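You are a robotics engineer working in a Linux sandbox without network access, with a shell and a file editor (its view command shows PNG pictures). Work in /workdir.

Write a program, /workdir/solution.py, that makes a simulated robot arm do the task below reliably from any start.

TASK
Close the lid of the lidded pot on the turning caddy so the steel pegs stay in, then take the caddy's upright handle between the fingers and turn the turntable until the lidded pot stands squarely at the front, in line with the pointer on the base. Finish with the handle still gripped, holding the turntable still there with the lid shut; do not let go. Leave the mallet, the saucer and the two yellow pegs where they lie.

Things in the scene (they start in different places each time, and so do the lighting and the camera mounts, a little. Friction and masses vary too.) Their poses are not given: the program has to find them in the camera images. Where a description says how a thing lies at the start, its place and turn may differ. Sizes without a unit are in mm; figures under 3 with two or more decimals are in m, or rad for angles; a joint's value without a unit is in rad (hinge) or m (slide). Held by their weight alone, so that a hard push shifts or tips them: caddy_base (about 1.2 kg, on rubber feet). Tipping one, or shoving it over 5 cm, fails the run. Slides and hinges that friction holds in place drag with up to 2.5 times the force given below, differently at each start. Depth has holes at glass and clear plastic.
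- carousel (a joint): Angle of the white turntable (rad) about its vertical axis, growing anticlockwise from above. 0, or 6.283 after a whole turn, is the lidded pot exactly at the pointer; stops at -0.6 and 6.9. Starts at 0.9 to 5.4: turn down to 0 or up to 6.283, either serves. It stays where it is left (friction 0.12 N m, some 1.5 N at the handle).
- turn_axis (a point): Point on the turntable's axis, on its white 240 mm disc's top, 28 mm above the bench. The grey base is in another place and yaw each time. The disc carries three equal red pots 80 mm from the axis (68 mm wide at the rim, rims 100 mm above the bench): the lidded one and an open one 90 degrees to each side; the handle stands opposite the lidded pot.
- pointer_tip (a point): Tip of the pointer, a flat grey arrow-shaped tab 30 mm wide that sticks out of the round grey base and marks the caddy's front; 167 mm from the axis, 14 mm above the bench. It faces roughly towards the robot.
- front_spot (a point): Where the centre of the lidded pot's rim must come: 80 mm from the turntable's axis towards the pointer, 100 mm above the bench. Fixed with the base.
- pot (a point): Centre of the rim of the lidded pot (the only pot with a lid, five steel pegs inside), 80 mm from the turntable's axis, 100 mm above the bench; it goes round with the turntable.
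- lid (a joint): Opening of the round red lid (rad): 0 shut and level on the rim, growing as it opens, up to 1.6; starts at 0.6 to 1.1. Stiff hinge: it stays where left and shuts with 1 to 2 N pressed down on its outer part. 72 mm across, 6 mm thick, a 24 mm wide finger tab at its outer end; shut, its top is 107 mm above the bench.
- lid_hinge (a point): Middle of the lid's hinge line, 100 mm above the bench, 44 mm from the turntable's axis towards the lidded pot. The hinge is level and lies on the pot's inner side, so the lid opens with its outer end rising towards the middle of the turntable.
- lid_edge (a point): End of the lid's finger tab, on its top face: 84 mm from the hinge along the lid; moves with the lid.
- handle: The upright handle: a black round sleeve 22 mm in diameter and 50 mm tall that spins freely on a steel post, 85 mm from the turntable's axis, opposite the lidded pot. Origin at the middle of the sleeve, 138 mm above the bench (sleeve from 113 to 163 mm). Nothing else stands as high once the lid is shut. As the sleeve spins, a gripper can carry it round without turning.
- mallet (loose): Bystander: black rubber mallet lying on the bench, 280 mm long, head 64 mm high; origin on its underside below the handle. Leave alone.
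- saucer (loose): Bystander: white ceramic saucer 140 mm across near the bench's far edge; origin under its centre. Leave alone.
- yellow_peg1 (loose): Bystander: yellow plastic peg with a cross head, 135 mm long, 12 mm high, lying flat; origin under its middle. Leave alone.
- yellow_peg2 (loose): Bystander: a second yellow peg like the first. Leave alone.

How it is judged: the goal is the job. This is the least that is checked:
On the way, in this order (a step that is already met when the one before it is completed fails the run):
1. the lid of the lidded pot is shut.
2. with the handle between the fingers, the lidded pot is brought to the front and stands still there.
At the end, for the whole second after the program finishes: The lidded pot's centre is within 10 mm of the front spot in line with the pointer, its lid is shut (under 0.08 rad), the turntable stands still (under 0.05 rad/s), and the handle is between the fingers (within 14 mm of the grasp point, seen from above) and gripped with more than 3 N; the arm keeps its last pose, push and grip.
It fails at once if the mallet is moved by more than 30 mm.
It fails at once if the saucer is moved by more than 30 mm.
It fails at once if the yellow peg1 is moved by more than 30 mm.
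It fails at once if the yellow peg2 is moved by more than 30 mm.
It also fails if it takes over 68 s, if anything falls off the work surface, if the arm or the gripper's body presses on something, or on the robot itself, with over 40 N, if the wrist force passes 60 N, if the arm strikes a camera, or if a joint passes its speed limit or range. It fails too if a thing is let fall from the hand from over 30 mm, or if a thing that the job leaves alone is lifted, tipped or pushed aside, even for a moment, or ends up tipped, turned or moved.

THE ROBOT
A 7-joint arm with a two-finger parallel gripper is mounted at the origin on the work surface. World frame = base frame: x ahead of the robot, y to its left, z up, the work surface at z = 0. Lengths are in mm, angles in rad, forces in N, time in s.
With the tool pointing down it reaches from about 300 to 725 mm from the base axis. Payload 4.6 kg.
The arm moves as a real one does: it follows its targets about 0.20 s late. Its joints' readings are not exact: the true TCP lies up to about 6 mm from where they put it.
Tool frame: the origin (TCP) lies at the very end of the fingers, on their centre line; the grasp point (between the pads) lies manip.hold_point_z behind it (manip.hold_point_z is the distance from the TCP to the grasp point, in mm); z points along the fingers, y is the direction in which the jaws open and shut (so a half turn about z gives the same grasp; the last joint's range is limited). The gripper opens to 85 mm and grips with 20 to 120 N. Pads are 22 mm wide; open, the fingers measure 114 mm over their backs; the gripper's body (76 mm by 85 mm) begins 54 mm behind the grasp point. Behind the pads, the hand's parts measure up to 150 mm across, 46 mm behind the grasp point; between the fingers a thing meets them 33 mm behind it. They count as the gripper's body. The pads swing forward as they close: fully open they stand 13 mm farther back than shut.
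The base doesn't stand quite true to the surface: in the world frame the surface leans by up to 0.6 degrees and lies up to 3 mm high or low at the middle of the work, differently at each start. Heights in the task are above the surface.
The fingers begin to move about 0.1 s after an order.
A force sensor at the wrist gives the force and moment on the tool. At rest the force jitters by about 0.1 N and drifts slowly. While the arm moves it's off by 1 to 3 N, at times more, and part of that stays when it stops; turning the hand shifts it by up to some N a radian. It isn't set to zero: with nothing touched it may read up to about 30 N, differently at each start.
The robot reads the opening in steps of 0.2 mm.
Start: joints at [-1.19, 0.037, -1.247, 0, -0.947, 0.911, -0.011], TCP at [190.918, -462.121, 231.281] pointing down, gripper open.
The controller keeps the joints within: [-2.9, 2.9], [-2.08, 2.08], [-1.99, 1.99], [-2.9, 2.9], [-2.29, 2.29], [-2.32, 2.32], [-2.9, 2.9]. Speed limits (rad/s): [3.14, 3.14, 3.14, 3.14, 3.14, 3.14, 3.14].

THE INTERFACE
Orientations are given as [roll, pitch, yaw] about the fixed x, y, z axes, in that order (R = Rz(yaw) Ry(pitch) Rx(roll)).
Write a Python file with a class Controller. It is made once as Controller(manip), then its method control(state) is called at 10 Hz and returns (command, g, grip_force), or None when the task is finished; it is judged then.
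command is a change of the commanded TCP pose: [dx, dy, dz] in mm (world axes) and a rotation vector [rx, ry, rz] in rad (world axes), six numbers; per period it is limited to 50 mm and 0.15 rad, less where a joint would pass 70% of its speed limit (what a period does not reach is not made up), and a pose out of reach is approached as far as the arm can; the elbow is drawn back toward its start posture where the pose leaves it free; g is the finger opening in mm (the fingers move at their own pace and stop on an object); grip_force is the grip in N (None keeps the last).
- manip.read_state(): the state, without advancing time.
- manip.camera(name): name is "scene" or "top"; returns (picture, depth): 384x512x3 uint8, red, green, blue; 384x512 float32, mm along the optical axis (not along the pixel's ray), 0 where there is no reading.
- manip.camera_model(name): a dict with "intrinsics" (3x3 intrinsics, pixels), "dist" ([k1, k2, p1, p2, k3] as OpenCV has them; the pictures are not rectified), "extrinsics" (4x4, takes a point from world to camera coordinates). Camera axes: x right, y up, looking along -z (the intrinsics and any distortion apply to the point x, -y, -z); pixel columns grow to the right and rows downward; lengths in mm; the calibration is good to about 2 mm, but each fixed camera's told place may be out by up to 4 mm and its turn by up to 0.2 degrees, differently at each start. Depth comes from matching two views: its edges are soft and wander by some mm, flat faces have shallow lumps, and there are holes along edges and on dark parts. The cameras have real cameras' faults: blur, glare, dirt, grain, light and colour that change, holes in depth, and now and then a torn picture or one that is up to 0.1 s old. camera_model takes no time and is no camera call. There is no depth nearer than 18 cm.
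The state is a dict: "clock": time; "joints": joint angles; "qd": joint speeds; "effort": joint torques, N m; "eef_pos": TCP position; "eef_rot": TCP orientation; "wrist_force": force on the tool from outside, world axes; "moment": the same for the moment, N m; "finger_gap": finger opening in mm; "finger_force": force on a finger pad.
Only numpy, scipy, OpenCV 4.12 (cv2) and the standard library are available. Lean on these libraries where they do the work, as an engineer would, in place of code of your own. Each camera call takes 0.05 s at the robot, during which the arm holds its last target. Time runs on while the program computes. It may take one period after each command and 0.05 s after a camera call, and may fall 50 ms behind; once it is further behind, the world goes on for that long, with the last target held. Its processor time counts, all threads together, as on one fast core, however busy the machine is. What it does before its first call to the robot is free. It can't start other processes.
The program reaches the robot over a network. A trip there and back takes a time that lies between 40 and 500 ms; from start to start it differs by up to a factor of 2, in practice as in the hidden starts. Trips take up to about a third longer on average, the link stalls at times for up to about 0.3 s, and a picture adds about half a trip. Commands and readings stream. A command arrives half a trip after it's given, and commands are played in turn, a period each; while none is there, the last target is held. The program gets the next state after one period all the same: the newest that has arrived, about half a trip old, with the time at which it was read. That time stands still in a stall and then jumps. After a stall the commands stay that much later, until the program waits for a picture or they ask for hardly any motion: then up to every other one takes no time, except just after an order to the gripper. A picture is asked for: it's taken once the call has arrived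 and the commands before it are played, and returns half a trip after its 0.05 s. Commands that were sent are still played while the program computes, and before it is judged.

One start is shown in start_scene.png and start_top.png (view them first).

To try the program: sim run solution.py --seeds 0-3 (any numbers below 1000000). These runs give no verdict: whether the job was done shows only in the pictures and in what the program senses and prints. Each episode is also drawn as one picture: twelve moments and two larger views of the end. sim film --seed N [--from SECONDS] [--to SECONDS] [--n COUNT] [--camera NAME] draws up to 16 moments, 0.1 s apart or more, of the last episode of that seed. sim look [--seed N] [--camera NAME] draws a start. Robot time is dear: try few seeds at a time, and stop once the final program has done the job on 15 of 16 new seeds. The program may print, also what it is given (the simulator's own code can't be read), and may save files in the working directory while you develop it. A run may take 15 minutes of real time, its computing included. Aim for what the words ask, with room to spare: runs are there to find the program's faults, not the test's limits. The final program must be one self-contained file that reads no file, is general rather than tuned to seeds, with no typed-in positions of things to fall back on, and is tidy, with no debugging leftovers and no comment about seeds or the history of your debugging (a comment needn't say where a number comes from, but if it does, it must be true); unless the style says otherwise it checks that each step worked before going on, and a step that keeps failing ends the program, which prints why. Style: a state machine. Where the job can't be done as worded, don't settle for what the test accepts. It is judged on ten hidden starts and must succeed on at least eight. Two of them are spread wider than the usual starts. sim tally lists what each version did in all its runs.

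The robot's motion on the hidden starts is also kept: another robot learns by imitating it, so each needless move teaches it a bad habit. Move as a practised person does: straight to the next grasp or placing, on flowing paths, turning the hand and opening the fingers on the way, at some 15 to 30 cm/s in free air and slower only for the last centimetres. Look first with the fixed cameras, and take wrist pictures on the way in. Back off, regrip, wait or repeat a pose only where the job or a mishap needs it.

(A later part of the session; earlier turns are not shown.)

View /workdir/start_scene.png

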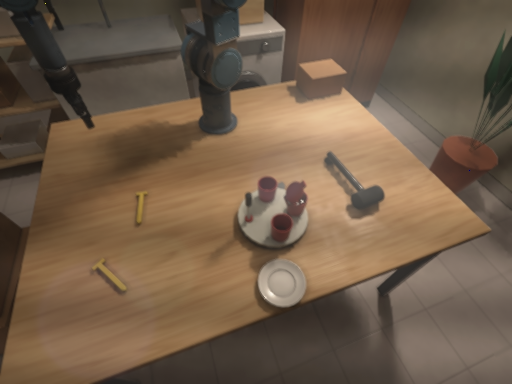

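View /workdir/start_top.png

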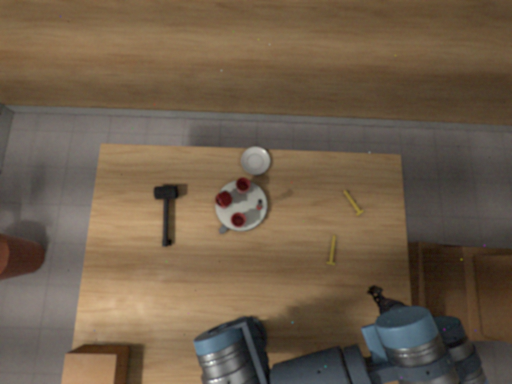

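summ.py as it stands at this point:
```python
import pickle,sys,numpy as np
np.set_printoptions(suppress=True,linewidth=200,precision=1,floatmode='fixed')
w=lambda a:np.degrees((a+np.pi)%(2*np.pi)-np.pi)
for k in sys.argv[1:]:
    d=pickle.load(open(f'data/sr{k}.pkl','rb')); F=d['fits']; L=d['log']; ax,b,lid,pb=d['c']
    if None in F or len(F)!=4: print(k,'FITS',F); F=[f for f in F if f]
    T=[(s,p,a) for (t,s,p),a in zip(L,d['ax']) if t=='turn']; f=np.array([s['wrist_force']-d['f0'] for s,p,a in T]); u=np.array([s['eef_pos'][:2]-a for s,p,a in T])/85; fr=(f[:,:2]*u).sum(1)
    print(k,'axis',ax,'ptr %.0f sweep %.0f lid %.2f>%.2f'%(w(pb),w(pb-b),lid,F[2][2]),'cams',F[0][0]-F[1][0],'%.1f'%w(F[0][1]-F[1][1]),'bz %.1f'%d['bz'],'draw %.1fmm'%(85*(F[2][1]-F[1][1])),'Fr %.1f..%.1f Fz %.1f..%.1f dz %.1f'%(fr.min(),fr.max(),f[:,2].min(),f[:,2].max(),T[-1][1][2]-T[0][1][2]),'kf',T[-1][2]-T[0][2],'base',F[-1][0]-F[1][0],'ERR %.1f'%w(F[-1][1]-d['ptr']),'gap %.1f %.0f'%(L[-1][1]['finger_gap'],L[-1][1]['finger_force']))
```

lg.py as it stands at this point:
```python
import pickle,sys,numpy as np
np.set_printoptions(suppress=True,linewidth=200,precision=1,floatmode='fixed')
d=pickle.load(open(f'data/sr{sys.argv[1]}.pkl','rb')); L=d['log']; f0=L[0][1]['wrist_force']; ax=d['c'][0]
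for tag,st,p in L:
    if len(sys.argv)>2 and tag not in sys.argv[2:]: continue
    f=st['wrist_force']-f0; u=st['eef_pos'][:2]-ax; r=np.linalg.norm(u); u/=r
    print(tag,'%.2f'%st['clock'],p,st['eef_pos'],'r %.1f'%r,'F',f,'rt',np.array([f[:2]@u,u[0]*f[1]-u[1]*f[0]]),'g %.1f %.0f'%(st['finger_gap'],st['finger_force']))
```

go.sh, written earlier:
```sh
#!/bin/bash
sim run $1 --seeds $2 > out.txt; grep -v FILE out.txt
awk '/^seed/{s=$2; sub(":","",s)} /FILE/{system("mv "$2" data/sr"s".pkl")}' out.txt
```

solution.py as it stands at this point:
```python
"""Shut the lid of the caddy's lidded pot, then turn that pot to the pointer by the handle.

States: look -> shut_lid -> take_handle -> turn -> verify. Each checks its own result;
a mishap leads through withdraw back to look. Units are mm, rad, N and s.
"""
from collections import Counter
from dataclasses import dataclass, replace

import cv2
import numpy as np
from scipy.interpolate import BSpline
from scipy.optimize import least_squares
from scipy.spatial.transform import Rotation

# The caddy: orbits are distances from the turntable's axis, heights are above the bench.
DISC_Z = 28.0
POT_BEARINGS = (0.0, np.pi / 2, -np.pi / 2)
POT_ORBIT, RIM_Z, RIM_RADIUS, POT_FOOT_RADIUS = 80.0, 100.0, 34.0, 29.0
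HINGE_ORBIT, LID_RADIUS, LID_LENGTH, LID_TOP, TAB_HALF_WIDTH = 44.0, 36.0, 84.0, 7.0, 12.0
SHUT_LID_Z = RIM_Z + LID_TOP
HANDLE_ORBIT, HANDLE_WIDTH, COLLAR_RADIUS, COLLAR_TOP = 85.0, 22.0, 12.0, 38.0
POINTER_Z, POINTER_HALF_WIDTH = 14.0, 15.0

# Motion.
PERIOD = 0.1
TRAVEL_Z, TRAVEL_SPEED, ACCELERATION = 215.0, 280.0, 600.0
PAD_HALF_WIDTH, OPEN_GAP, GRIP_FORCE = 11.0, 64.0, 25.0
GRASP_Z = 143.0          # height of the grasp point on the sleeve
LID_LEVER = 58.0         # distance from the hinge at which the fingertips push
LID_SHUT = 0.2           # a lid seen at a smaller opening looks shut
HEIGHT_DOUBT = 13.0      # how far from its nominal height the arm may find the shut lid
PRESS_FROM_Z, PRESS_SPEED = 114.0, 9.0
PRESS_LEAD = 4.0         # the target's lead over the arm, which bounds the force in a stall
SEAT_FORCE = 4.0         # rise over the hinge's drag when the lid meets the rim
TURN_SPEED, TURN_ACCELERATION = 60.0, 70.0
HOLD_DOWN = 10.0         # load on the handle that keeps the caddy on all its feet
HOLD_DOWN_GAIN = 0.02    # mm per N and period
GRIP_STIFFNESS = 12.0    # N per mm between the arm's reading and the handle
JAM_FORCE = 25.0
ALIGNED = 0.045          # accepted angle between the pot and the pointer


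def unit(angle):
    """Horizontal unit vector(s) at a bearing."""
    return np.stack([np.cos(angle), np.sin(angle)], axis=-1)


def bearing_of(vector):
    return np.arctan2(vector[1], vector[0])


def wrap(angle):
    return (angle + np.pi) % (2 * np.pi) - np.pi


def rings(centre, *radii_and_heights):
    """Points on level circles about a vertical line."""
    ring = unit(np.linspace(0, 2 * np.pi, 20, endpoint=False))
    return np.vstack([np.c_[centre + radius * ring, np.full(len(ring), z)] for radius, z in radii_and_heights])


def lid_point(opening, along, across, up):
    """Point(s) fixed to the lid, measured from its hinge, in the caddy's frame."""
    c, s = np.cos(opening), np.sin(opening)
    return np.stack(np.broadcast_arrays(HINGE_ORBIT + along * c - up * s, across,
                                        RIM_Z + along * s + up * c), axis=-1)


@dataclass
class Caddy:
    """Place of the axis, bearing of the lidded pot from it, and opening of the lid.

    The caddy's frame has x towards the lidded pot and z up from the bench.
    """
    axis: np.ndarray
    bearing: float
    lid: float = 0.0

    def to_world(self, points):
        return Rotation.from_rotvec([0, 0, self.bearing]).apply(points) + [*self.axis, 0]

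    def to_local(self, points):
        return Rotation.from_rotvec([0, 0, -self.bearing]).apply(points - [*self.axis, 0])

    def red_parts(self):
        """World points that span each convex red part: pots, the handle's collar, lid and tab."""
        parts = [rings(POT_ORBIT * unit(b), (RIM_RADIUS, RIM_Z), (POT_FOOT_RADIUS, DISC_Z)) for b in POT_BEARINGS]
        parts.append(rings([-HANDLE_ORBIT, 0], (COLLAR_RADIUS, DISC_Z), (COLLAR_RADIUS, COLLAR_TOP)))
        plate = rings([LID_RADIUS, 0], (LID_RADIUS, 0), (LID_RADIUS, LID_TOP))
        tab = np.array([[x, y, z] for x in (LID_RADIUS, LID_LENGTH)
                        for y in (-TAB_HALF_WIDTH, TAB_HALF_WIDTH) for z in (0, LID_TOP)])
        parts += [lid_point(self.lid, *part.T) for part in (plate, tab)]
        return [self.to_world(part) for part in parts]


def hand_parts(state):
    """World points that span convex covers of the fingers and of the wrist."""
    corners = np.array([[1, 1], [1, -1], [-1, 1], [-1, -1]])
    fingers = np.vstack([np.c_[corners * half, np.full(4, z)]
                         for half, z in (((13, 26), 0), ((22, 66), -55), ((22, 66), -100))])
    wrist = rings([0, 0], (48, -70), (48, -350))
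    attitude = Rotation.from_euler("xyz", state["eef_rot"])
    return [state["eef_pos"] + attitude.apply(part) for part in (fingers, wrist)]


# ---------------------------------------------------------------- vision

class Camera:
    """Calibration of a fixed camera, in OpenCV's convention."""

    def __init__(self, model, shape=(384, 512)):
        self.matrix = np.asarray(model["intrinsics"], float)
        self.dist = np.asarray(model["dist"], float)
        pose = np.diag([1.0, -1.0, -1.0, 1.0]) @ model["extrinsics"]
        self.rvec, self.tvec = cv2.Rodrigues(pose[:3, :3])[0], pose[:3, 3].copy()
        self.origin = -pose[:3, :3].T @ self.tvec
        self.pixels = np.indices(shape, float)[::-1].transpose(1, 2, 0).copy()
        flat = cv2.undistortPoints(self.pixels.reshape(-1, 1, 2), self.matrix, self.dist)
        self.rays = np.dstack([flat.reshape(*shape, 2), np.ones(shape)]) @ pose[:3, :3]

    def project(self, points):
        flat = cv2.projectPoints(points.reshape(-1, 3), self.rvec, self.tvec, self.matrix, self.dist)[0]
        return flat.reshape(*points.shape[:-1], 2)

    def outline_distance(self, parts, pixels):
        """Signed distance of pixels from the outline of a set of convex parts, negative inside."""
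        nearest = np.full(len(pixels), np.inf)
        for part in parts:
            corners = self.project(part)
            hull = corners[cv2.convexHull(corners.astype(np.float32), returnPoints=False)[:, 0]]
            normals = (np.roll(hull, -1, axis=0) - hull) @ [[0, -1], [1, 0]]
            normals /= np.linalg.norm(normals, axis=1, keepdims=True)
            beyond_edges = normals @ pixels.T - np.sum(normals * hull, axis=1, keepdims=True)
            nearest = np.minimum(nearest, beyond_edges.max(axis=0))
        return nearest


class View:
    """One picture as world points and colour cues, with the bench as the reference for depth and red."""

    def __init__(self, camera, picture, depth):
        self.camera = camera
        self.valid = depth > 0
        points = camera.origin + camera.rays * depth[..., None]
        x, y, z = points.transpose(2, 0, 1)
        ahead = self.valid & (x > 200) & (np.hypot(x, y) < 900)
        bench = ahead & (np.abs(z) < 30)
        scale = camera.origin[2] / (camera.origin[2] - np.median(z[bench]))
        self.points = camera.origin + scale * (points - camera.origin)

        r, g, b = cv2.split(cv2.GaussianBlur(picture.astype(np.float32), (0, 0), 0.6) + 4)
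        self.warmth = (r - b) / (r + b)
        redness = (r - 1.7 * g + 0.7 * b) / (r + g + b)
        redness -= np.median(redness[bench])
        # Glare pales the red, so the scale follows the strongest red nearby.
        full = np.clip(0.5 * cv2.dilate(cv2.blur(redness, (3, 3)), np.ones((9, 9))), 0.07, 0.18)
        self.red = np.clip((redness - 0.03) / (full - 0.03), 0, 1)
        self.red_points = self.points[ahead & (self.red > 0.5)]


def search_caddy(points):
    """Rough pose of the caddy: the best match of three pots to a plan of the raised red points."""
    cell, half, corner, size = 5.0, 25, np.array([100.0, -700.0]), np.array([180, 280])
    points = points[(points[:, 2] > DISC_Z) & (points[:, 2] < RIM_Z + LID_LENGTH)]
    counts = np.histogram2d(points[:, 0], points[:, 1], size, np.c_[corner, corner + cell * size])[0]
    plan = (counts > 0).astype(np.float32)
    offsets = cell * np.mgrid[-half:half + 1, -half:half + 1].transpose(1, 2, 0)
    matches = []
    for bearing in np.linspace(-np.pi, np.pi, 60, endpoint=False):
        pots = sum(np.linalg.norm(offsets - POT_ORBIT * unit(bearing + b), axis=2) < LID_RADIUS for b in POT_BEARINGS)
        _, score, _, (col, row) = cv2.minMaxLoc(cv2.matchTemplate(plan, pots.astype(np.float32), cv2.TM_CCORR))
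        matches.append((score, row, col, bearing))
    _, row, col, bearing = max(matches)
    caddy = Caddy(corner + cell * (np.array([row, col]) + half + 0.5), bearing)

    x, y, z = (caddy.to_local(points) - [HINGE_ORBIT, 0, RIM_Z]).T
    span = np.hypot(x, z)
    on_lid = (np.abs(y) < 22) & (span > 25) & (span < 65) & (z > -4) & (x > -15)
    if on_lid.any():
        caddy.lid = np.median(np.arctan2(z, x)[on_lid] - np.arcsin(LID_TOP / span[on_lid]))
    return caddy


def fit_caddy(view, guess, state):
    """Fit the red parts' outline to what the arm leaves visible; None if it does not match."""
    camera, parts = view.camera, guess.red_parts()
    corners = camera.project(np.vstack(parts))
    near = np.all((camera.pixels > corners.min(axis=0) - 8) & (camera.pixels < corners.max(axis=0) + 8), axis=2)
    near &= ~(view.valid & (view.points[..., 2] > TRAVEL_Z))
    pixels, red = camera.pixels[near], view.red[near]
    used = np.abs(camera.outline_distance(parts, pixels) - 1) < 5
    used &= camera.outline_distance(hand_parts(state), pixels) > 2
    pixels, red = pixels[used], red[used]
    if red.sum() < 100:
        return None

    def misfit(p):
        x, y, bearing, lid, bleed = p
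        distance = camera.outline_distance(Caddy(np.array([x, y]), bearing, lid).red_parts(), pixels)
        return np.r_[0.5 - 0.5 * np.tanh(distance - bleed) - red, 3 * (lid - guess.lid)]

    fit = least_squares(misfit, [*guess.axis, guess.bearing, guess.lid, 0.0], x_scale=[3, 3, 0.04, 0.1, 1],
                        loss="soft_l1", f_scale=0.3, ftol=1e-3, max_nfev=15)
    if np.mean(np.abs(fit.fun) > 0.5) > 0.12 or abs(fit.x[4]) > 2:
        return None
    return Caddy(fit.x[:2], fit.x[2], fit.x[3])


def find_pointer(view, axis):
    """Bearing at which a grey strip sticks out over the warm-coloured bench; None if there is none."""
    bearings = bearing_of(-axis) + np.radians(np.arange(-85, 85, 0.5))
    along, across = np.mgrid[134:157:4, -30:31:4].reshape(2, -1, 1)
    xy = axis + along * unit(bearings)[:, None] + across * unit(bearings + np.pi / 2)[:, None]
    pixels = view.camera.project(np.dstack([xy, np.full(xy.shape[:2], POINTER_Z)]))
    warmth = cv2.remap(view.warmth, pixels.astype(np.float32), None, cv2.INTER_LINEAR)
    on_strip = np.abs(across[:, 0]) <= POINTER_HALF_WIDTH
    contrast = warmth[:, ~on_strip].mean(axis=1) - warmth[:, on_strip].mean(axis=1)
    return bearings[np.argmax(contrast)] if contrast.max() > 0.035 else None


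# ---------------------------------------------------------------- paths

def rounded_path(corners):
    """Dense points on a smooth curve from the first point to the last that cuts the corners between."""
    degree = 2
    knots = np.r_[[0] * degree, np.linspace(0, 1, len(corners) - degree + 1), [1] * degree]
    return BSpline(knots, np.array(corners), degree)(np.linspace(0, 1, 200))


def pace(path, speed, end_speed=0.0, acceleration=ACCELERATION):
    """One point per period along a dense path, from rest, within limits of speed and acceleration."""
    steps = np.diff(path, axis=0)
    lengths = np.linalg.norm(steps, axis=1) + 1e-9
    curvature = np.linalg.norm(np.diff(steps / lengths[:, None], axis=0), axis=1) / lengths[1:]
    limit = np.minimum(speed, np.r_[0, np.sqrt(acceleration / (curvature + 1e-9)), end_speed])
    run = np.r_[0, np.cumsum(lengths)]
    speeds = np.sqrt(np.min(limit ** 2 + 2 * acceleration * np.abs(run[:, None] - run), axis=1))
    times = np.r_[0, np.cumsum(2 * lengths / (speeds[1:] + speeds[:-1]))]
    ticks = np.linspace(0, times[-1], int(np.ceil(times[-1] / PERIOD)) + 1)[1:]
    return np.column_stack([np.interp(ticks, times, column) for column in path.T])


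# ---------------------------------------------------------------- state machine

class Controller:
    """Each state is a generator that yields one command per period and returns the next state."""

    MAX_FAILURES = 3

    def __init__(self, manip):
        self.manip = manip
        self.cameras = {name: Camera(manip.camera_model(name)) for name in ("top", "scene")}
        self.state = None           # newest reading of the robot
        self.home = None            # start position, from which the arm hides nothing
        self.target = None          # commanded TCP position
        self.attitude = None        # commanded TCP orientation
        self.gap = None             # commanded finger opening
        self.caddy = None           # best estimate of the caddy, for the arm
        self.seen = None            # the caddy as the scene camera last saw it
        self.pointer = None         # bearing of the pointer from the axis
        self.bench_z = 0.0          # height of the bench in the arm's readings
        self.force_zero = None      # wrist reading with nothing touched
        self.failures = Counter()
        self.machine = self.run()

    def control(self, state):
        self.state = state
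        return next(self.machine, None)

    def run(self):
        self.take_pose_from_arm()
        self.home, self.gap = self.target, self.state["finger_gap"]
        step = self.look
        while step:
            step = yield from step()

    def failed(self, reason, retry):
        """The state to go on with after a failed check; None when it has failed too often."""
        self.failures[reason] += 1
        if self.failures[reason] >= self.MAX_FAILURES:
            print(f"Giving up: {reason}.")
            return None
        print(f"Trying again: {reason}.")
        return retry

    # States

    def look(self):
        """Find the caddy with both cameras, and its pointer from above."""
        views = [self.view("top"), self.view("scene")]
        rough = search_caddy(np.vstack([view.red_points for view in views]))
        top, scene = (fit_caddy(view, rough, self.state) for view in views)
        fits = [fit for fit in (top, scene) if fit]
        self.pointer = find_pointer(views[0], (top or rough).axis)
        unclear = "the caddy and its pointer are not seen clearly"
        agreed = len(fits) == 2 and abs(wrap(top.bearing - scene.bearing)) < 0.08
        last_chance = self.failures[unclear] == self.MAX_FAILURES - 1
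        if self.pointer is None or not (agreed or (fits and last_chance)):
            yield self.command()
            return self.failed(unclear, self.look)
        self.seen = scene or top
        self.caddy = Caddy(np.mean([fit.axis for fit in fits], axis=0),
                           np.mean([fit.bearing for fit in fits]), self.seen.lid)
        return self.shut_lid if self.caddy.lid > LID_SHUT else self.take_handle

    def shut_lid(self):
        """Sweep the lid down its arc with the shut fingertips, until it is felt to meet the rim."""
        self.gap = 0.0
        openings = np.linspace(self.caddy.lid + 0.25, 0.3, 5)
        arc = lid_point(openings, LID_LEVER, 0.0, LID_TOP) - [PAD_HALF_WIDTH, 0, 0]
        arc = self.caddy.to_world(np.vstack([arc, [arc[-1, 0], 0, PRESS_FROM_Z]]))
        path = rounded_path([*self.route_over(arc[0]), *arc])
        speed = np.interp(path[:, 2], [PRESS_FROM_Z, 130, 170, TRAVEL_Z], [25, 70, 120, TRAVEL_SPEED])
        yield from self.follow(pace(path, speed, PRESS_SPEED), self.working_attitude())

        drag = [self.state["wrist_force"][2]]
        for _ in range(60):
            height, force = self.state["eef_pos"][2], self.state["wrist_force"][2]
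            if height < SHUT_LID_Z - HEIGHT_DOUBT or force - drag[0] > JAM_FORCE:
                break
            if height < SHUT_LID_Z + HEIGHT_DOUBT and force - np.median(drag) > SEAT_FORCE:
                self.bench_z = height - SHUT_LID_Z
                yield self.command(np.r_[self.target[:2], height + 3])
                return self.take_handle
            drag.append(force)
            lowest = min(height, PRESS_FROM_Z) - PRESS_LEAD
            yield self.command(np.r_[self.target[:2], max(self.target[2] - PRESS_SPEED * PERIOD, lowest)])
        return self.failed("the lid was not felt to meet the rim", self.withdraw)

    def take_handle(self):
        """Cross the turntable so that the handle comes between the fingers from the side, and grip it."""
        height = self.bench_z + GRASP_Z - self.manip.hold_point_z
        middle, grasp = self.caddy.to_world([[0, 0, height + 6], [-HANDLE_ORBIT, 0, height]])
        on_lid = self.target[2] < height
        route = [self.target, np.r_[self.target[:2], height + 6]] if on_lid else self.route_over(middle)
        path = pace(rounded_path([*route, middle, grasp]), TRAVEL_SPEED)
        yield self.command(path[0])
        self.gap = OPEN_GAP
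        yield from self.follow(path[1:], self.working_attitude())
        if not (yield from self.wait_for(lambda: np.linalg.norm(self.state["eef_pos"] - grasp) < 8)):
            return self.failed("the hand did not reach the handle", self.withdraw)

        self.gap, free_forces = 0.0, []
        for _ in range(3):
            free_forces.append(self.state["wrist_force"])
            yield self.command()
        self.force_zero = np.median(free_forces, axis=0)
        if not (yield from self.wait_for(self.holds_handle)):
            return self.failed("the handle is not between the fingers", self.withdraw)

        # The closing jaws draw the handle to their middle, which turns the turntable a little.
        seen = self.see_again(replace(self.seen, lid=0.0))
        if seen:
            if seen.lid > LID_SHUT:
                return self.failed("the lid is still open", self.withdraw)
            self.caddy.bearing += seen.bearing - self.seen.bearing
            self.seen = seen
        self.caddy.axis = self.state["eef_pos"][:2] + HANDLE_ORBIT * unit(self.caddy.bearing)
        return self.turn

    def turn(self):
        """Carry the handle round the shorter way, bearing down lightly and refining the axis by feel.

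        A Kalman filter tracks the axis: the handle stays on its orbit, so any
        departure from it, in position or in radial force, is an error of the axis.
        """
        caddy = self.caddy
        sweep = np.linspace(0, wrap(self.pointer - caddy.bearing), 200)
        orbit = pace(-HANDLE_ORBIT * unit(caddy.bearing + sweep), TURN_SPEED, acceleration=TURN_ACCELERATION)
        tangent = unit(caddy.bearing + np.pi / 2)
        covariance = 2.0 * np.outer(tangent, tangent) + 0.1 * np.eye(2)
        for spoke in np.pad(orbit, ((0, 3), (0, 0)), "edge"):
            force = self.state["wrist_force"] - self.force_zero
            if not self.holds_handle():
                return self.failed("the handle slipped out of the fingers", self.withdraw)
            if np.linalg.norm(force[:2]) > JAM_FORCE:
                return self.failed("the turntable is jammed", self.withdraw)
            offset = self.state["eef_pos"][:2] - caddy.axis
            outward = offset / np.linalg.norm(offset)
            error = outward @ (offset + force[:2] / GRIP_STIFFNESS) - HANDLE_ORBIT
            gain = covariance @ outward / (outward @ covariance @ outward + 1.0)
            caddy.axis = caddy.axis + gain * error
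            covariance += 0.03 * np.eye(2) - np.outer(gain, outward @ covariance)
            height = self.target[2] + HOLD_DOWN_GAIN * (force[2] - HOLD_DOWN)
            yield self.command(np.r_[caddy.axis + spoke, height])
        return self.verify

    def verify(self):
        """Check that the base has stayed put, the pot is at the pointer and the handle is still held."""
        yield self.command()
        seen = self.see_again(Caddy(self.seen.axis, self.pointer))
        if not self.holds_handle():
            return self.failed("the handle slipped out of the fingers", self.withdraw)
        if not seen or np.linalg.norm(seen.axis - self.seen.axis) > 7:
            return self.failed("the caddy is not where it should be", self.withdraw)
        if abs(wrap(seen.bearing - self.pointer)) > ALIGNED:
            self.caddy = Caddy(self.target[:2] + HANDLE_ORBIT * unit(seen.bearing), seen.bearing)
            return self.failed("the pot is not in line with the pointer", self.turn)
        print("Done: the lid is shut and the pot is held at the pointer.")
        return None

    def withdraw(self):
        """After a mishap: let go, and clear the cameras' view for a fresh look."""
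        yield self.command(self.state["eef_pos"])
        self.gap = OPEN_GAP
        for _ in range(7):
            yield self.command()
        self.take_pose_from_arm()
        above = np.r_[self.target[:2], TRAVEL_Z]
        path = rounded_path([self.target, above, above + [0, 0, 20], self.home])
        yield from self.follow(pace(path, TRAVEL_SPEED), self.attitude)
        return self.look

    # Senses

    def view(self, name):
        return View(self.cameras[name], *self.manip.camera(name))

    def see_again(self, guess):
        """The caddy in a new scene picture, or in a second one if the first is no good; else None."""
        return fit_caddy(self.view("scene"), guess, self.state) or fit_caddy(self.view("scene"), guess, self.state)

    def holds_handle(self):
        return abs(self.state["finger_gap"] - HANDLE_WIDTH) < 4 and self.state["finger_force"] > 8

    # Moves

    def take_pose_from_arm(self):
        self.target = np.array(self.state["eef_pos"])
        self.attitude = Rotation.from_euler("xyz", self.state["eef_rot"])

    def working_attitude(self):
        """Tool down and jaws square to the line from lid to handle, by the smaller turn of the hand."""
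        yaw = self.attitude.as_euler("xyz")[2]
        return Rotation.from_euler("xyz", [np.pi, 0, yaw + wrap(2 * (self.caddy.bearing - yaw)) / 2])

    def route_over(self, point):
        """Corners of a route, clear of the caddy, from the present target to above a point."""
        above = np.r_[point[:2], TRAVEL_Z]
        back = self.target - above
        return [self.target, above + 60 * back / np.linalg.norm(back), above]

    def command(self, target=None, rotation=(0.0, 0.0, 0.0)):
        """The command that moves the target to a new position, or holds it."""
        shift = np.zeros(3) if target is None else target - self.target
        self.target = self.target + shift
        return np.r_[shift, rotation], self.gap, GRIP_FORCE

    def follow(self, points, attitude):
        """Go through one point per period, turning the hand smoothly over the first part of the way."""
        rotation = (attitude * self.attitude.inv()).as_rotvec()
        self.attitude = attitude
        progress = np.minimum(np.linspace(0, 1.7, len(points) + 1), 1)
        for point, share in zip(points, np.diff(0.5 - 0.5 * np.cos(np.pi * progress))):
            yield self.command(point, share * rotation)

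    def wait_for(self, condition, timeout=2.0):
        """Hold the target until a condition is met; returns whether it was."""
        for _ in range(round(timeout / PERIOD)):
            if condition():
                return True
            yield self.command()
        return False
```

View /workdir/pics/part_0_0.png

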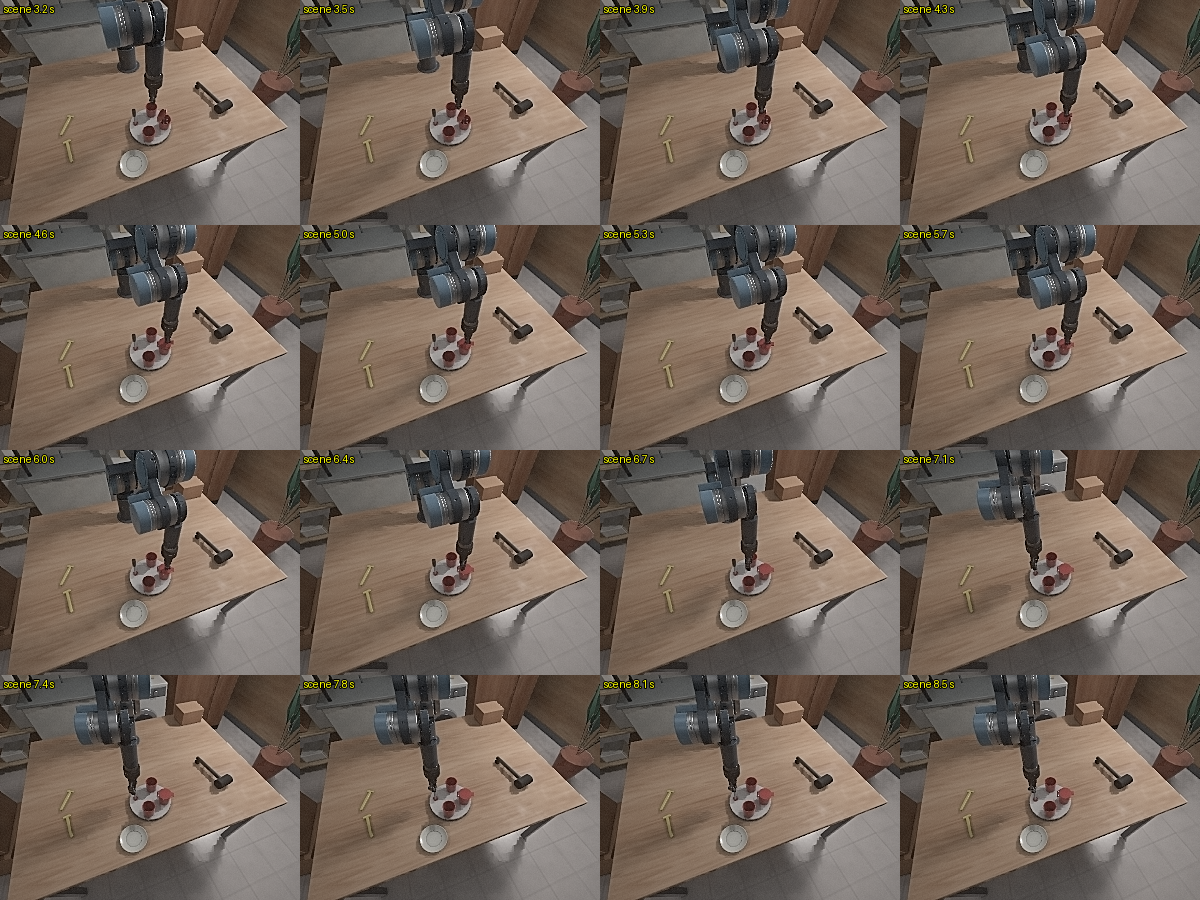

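```bash
cd /workdir; python3 - <<'E'
s=open('solution.py').read()
def rep(a,b):
    global s
    assert s.count(a)==1,a
    s=s.replace(a,b)
rep("HEIGHT_DOUBT = 13.0 ","HEIGHT_DOUBT = 16.0 ")
rep("self.bench_z = 0.0          # height of the bench in the arm's readings","self.bench_z = None         # bench height in the arm's readings, known once the lid is felt shut")
rep("        return self.shut_lid if self.caddy.lid > LID_SHUT else self.take_handle","        return self.shut_lid if self.bench_z is None or self.caddy.lid > LID_SHUT else self.take_handle")
rep("np.linspace(self.caddy.lid + 0.25, 0.3, 5)","np.linspace(max(self.caddy.lid, LID_SHUT) + 0.25, 0.3, 5)")
rep("height < SHUT_LID_Z + HEIGHT_DOUBT and force","height < PRESS_FROM_Z + PRESS_LEAD and force")
rep("# how far from its nominal height the arm may find the shut lid","# how far below its nominal height the arm may find the shut lid")
open('solution.py','w').write(s)
E
cat solution.py wrap.py > dev.py; ./go.sh dev.py 4-9 | grep -v -e drawn -e printed; python3 summ.py 4 5 6 7 8 9
cat solution.py - > fault.py <<'E'

_B=Controller
class Controller(_B):
    n=0; m=0
    def take_handle(s):
        s.n+=1; print('take',s.state['clock'])
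        if s.n==1: s.caddy.axis=s.caddy.axis+35*unit(s.caddy.bearing)   # stop short of the handle
        return (yield from super().take_handle())
    def turn(s):
        s.m+=1; p=s.pointer
        if s.m==1: s.pointer+=0.1                                        # end off the pointer
        r=yield from super().turn(); s.pointer=p; return r
    def see_again(s,g):
        r=super().see_again(g); print(r, r and np.degrees(wrap(r.bearing-s.pointer))); return r
E
sim run fault.py --seeds 1
```

```text
seed 4: ran (15.59 s, 0.12 s of it while the program computed)
  peaks (forces smoothed over 0.04 s; joint_speed as a share of its limit): {'wrist_N': 26.51, 'joint_speed': 0.3}
    Done: the lid is shut and the pot is held at the pointer.
seed 5: ran (12.63 s, 0.17 s of it while the program computed)
  peaks (forces smoothed over 0.04 s; joint_speed as a share of its limit): {'wrist_N': 27.92, 'joint_speed': 0.48}
    Done: the lid is shut and the pot is held at the pointer.
seed 6: ran (12.97 s, 0.17 s of it while the program computed)
  peaks (forces smoothed over 0.04 s; joint_speed as a share of its limit): {'wrist_N': 41.95, 'joint_speed': 0.21}
    Done: the lid is shut and the pot is held at the pointer.
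seed 7: ran (14.68 s, 0.13 s of it while the program computed)
  peaks (forces smoothed over 0.04 s; joint_speed as a share of its limit): {'wrist_N': 22.46, 'joint_speed': 0.25}
    Done: the lid is shut and the pot is held at the pointer.
seed 8: ran (14.62 s, 0.13 s of it while the program computed)
  peaks (forces smoothed over 0.04 s; joint_speed as a share of its limit): {'wrist_N': 30.1, 'joint_speed': 0.22}
    Done: the lid is shut and the pot is held at the pointer.
seed 9: ran (14.65 s, 0.12 s of it while the program computed)
  peaks (forces smoothed over 0.04 s; joint_speed as a share of its limit): {'wrist_N': 22.83, 'joint_speed': 0.37}
    Done: the lid is shut and the pot is held at the pointer.
6 run
4 axis [599.9 109.5] ptr 170 sweep 153 lid 0.80>0.01 cams [ 5.9 -3.4] 0.6 bz -2.2 draw 0.1mm Fr -6.9..3.3 Fz 2.2..17.5 dz -1.9 kf [ 0.2 -0.3] base [-1.1 -0.2] ERR -1.8 gap 21.4 27
5 axis [612.7 -34.6] ptr 156 sweep -65 lid 0.78>-0.03 cams [-0.1  0.1] 0.1 bz -5.1 draw -1.6mm Fr -6.1..-0.2 Fz 2.7..10.1 dz -1.4 kf [ 0.1 -0.2] base [-0.9 -0.0] ERR 0.4 gap 21.4 27
6 axis [543.0 -34.8] ptr -165 sweep 55 lid 0.88>0.06 cams [ 1.5 -2.8] 0.1 bz -0.2 draw 0.0mm Fr -7.7..-0.2 Fz 2.1..11.9 dz -0.7 kf [0.0 0.2] base [-0.2 -0.3] ERR -1.5 gap 21.4 27
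7 axis [558.0 110.3] ptr 153 sweep -128 lid 0.91>0.02 cams [ 3.8 -3.2] 1.1 bz -1.9 draw 0.2mm Fr -7.3..-1.9 Fz 0.9..11.7 dz -1.9 kf [-0.8 -0.1] base [ 0.2 -0.2] ERR 1.6 gap 21.4 27
8 axis [578.8 122.7] ptr -160 sweep 86 lid 0.76>0.01 cams [-3.3  1.3] 0.2 bz -4.2 draw 3.6mm Fr -7.8..-1.0 Fz 1.4..11.0 dz -0.9 kf [-0.4 -0.0] base [-0.8  1.4] ERR -1.4 gap 21.4 28
9 axis [ 668.6 -157.1] ptr -178 sweep 124 lid 1.07>-0.04 cams [ 6.8 -1.8] 0.2 bz -5.9 draw 2.5mm Fr -6.4..0.6 Fz -0.9..9.8 dz -2.6 kf [ 0.5 -0.1] base [-0.9 -0.4] ERR -1.2 gap 21.4 28
seed 1: ran (28.97 s, 0.22 s of it while the program computed)
  peaks (forces smoothed over 0.04 s; joint_speed as a share of its limit): {'wrist_N': 25.87, 'joint_speed': 0.23}
  printed:
    take 6.9417
    Trying again: the handle is not between the fingers.
    take 15.6417
    Caddy(axis=array([581.5263793 , 226.44033261]), bearing=np.float64(-0.6496363701705715), lid=np.float64(0.01785178663393763)) 129.30267990329537
    Caddy(axis=array([582.59329487, 226.1383451 ]), bearing=np.float64(-2.8119101550430123), lid=np.float64(-0.04966159393369028)) 5.413517878325984
    Trying again: the pot is not in line with the pointer.
    Caddy(axis=array([582.61733614, 225.49793379]), bearing=np.float64(-2.8957853088814707), lid=np.float64(-0.04548912685374972)) 0.6078255573718147
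    Done: the lid is shut and the pot is held at the pointer.
seed 1 drawn, picture: /workdir/pics/film_20_1.png
1 run
```

```bash
cd /workdir; python3 lg.py 6 shut_lid | tail -12; python3 lg.py 6 take_handle | head -8; echo; python3 lg.py 9 take_handle | tail -4; python3 lg.py 9 turn
```

```text
shut_lid 4.81 [476.5  20.3 110.0] [476.4  19.9 115.9] r 86.2 F [-1.5  0.4  1.6] rt [1.4 0.6] g 0.0 1
shut_lid 4.93 [476.5  20.3 110.0] [476.5  20.0 114.1] r 86.1 F [-1.6  0.5  1.9] rt [1.6 0.7] g 0.0 1
shut_lid 5.03 [476.5  20.3 109.1] [476.6  20.0 113.0] r 86.1 F [-1.7  0.6  1.9] rt [1.7 0.6] g 0.0 1
shut_lid 5.13 [476.5  20.3 108.2] [476.6  20.0 111.9] r 86.1 F [-1.5  0.7  1.5] rt [1.6 0.4] g 0.0 1
shut_lid 5.22 [476.5  20.3 107.3] [476.5  20.0 111.1] r 86.2 F [-2.0  0.9  1.6] rt [2.1 0.6] g 0.0 1
shut_lid 5.33 [476.5  20.3 106.6] [476.5  20.0 110.6] r 86.2 F [-2.1  1.1  1.6] rt [2.3 0.5] g 0.0 1
shut_lid 5.42 [476.5  20.3 106.1] [476.6  20.1 110.1] r 86.1 F [-1.9  1.0  1.9] rt [2.1 0.4] g 0.0 1
shut_lid 5.53 [476.5  20.3 105.4] [476.6  20.1 109.4] r 86.1 F [-1.9  1.1  2.1] rt [2.1 0.3] g 0.0 1
shut_lid 5.63 [476.5  20.3 104.5] [476.6  20.0 108.5] r 86.1 F [-1.5  1.3  1.9] rt [ 2.0 -0.1] g 0.0 1
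shut_lid 5.72 [476.5  20.3 103.7] [476.5  20.0 107.7] r 86.2 F [-1.8  1.3  1.9] rt [2.2 0.1] g 0.0 1
shut_lid 5.81 [476.5  20.3 103.2] [476.5  20.0 107.2] r 86.2 F [-2.2  1.0  2.2] rt [2.3 0.6] g -0.0 1
shut_lid 5.92 [476.5  20.3 109.8] [476.5  20.1 106.8] r 86.2 F [-5.3  2.2 13.6] rt [5.5 1.7] g 0.0 7
take_handle 6.03 [476.6  20.1 112.5] [476.6  20.1 106.6] r 86.2 F [-8.4  3.7 24.2] rt [8.9 2.5] g 0.0 12
take_handle 6.13 [479.1  18.1 119.6] [476.7  20.3 106.3] r 86.2 F [-11.3   5.8  34.3] rt [12.4  2.7] g 0.0 17
take_handle 6.22 [486.1  12.3 125.8] [476.8  20.4 106.2] r 86.1 F [-13.1   7.2  40.8] rt [14.7  2.8] g 0.0 20
take_handle 6.33 [498.4   2.1 129.4] [476.9  20.4 106.6] r 86.1 F [-9.9  5.7 19.8] rt [11.2  2.0] g 0.0 10
take_handle 6.41 [515.2 -11.8 130.1] [477.2  20.4 107.6] r 85.9 F [-0.6  0.8 -0.3] rt [ 1.0 -0.2] g 0.0 0
take_handle 6.53 [535.5 -28.6 129.4] [477.6  19.8 112.3] r 85.2 F [-1.3  0.3 -0.6] rt [1.2 0.6] g 8.3 0
take_handle 6.63 [556.0 -45.6 128.3] [480.7  16.9 119.1] r 81.0 F [-1.5 -0.2 -0.4] rt [1.0 1.1] g 24.6 0
take_handle 6.73 [574.9 -61.2 127.0] [488.0  10.9 124.5] r 71.5 F [-0.7  1.2  0.4] rt [ 1.3 -0.4] g 39.4 0

take_handle 8.08 [ 623.6 -229.2  118.4] [ 624.0 -228.8  118.7] r 84.4 F [-0.3 -0.5 -0.3] rt [0.6 0.0] g 64.1 0
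take_handle 8.18 [ 623.6 -229.2  118.4] [ 623.8 -229.1  118.6] r 84.7 F [-0.4 -0.6 -0.2] rt [0.7 0.0] g 58.2 0
take_handle 8.28 [ 623.6 -229.2  118.4] [ 623.7 -229.2  118.6] r 84.9 F [-0.3 -0.6 -0.1] rt [0.7 0.1] g 43.4 0
take_handle 8.38 [ 623.6 -229.2  118.4] [ 623.6 -229.3  118.5] r 85.0 F [-0.7 -0.7 -0.3] rt [ 0.9 -0.2] g 29.5 0
turn 8.48 [ 624.1 -229.6  118.3] [ 623.6 -229.3  118.6] r 85.1 F [-0.8  0.1  3.9] rt [ 0.4 -0.7] g 21.4 27
turn 8.82 [ 624.9 -230.0  118.1] [ 623.6 -229.3  118.6] r 85.1 F [ 1.9  0.2 -1.1] rt [-1.2  1.5] g 21.4 27
turn 8.93 [ 626.4 -230.8  117.9] [ 623.6 -229.3  118.6] r 85.1 F [ 1.6  0.9 -1.2] rt [-1.6  0.9] g 21.4 27
turn 9.03 [ 628.5 -231.9  117.7] [ 623.8 -229.5  118.6] r 85.1 F [-1.3  2.5  1.3] rt [-1.4 -2.4] g 21.4 27
turn 9.12 [ 631.3 -233.3  117.6] [ 624.1 -229.7  118.5] r 85.2 F [-0.6  3.0  4.0] rt [-2.2 -2.1] g 21.4 27
turn 9.22 [ 634.8 -234.7  117.5] [ 625.1 -230.3  118.5] r 85.1 F [-1.0  2.8  5.6] rt [-1.9 -2.3] g 21.4 27
turn 9.32 [ 639.0 -236.3  117.4] [ 626.8 -231.2  118.5] r 85.1 F [-1.4  2.6  6.1] rt [-1.5 -2.5] g 21.4 27
turn 9.43 [ 644.0 -237.8  117.4] [ 628.9 -232.3  118.4] r 85.0 F [-1.9  1.8  7.5] rt [-0.7 -2.5] g 21.4 27
turn 9.53 [ 649.7 -239.2  117.4] [ 631.7 -233.6  118.4] r 84.9 F [-2.0  1.6  8.0] rt [-0.6 -2.5] g 21.4 27
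turn 9.61 [ 655.5 -240.2  117.3] [ 634.6 -234.8  118.4] r 84.8 F [-2.6  1.9  8.5] rt [-0.6 -3.2] g 21.4 27
turn 9.72 [ 661.5 -240.7  117.3] [ 639.4 -236.7  118.3] r 84.8 F [-1.9  3.0  8.4] rt [-2.2 -2.8] g 21.4 27
turn 9.82 [ 667.4 -240.8  117.3] [ 643.7 -238.1  118.2] r 84.7 F [-1.0  5.4  8.8] rt [-4.8 -2.6] g 21.4 27
turn 9.93 [ 673.3 -240.5  117.3] [ 649.6 -239.5  118.2] r 84.6 F [-1.4  6.2  8.8] rt [-5.7 -2.8] g 21.4 27
turn 10.03 [ 679.2 -239.8  117.2] [ 655.2 -240.5  118.1] r 84.4 F [-1.7  5.8  7.7] rt [-5.5 -2.6] g 21.4 27
turn 10.12 [ 685.0 -238.7  117.2] [ 661.0 -241.1  118.1] r 84.3 F [-2.6  5.3  8.4] rt [-5.1 -3.0] g 21.4 27
turn 10.22 [ 690.8 -237.2  117.2] [ 666.8 -241.2  118.0] r 84.1 F [-2.7  4.9  7.7] rt [-4.8 -2.8] g 21.4 27
turn 10.32 [ 696.5 -235.3  117.1] [ 672.6 -241.0  117.9] r 84.0 F [-2.4  3.8  7.4] rt [-3.9 -2.2] g 21.4 27
turn 10.43 [ 702.0 -233.0  117.1] [ 678.5 -240.4  117.9] r 83.9 F [-3.0  3.1  7.3] rt [-3.4 -2.6] g 21.4 27
turn 10.52 [ 707.4 -230.4  117.0] [ 683.8 -239.5  117.8] r 83.8 F [-3.3  2.5  7.1] rt [-3.1 -2.8] g 21.4 27
turn 10.62 [ 712.6 -227.4  117.0] [ 690.0 -238.0  117.8] r 83.7 F [-3.4  2.1  6.4] rt [-2.9 -2.8] g 21.4 27
turn 10.72 [ 717.5 -224.0  116.9] [ 695.7 -236.2  117.7] r 83.6 F [-3.3  1.5  6.5] rt [-2.5 -2.6] g 21.4 27
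turn 10.82 [ 722.2 -220.3  116.8] [ 701.2 -234.0  117.6] r 83.5 F [-3.6  1.8  6.7] rt [-3.1 -2.6] g 21.4 27
turn 10.93 [ 726.6 -216.2  116.8] [ 706.5 -231.4  117.6] r 83.4 F [-3.4  1.0  6.9] rt [-2.4 -2.5] g 21.4 27
turn 11.03 [ 730.7 -211.9  116.7] [ 711.7 -228.5  117.5] r 83.4 F [-4.2  1.1  6.5] rt [-3.1 -3.0] g 21.4 27
turn 11.12 [ 734.5 -207.3  116.7] [ 716.6 -225.2  117.5] r 83.3 F [-4.2  0.4  7.2] rt [-2.8 -3.2] g 21.4 27
turn 11.22 [ 738.0 -202.4  116.6] [ 721.3 -221.6  117.4] r 83.3 F [-3.6  0.0  6.0] rt [-2.3 -2.7] g 21.4 27
turn 11.32 [ 741.1 -197.3  116.5] [ 725.8 -217.6  117.3] r 83.3 F [-3.6 -0.7  6.5] rt [-1.9 -3.1] g 21.4 27
turn 11.43 [ 743.9 -192.0  116.5] [ 729.9 -213.4  117.3] r 83.2 F [-3.5 -1.3  6.3] rt [-1.7 -3.3] g 21.4 27
turn 11.53 [ 746.2 -186.5  116.4] [ 733.7 -208.9  117.2] r 83.2 F [-3.5 -1.9  7.0] rt [-1.5 -3.7] g 21.4 27
turn 11.62 [ 748.2 -180.9  116.3] [ 737.0 -204.5  117.2] r 83.2 F [-3.9 -2.0  5.9] rt [-2.0 -3.8] g 21.4 27
turn 11.72 [ 749.7 -175.3  116.3] [ 740.5 -199.1  117.1] r 83.2 F [-2.9 -1.8  5.8] rt [-1.6 -3.1] g 21.4 27
turn 11.82 [ 750.8 -170.2  116.2] [ 743.1 -194.3  117.1] r 83.2 F [-2.6 -2.0  6.3] rt [-1.4 -2.9] g 21.4 27
turn 11.93 [ 751.4 -165.8  116.1] [ 745.7 -188.4  117.1] r 83.2 F [-2.2 -2.4  6.4] rt [-1.1 -3.1] g 21.4 27
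turn 12.03 [ 751.8 -162.0  116.1] [ 747.8 -182.9  117.0] r 83.3 F [-1.3 -2.9  7.0] rt [-0.4 -3.2] g 21.4 27
turn 12.12 [ 752.0 -158.9  116.0] [ 749.3 -177.9  117.0] r 83.3 F [-2.0 -1.5  4.2] rt [-1.6 -1.9] g 21.4 27
turn 12.12 [ 752.0 -156.5  115.9] [ 749.3 -177.9  117.0] r 83.3 F [-2.0 -1.5  4.2] rt [-1.6 -1.9] g 21.4 27
turn 12.32 [ 752.0 -154.8  115.8] [ 751.3 -167.8  116.9] r 83.3 F [-0.0 -2.3  7.3] rt [ 0.2 -2.2] g 21.4 27
turn 12.43 [ 752.0 -153.9  115.8] [ 751.6 -164.5  116.9] r 83.4 F [-1.3 -2.6  8.0] rt [-1.0 -2.7] g 21.4 27
turn 12.53 [ 752.0 -153.3  115.7] [ 751.9 -161.8  116.9] r 83.4 F [-3.3 -2.6  7.8] rt [-3.2 -2.8] g 21.4 27
turn 12.62 [ 752.0 -153.4  115.7] [ 752.1 -159.3  116.8] r 83.5 F [-3.7 -1.8  8.6] rt [-3.7 -1.9] g 21.4 27
turn 12.72 [ 751.9 -153.4  115.7] [ 752.1 -157.5  116.8] r 83.5 F [-3.6 -2.5  8.9] rt [-3.6 -2.5] g 21.4 27
turn 12.82 [ 751.9 -153.4  115.7] [ 752.1 -156.0  116.8] r 83.5 F [-4.2 -2.5  9.5] rt [-4.2 -2.4] g 21.4 28
```

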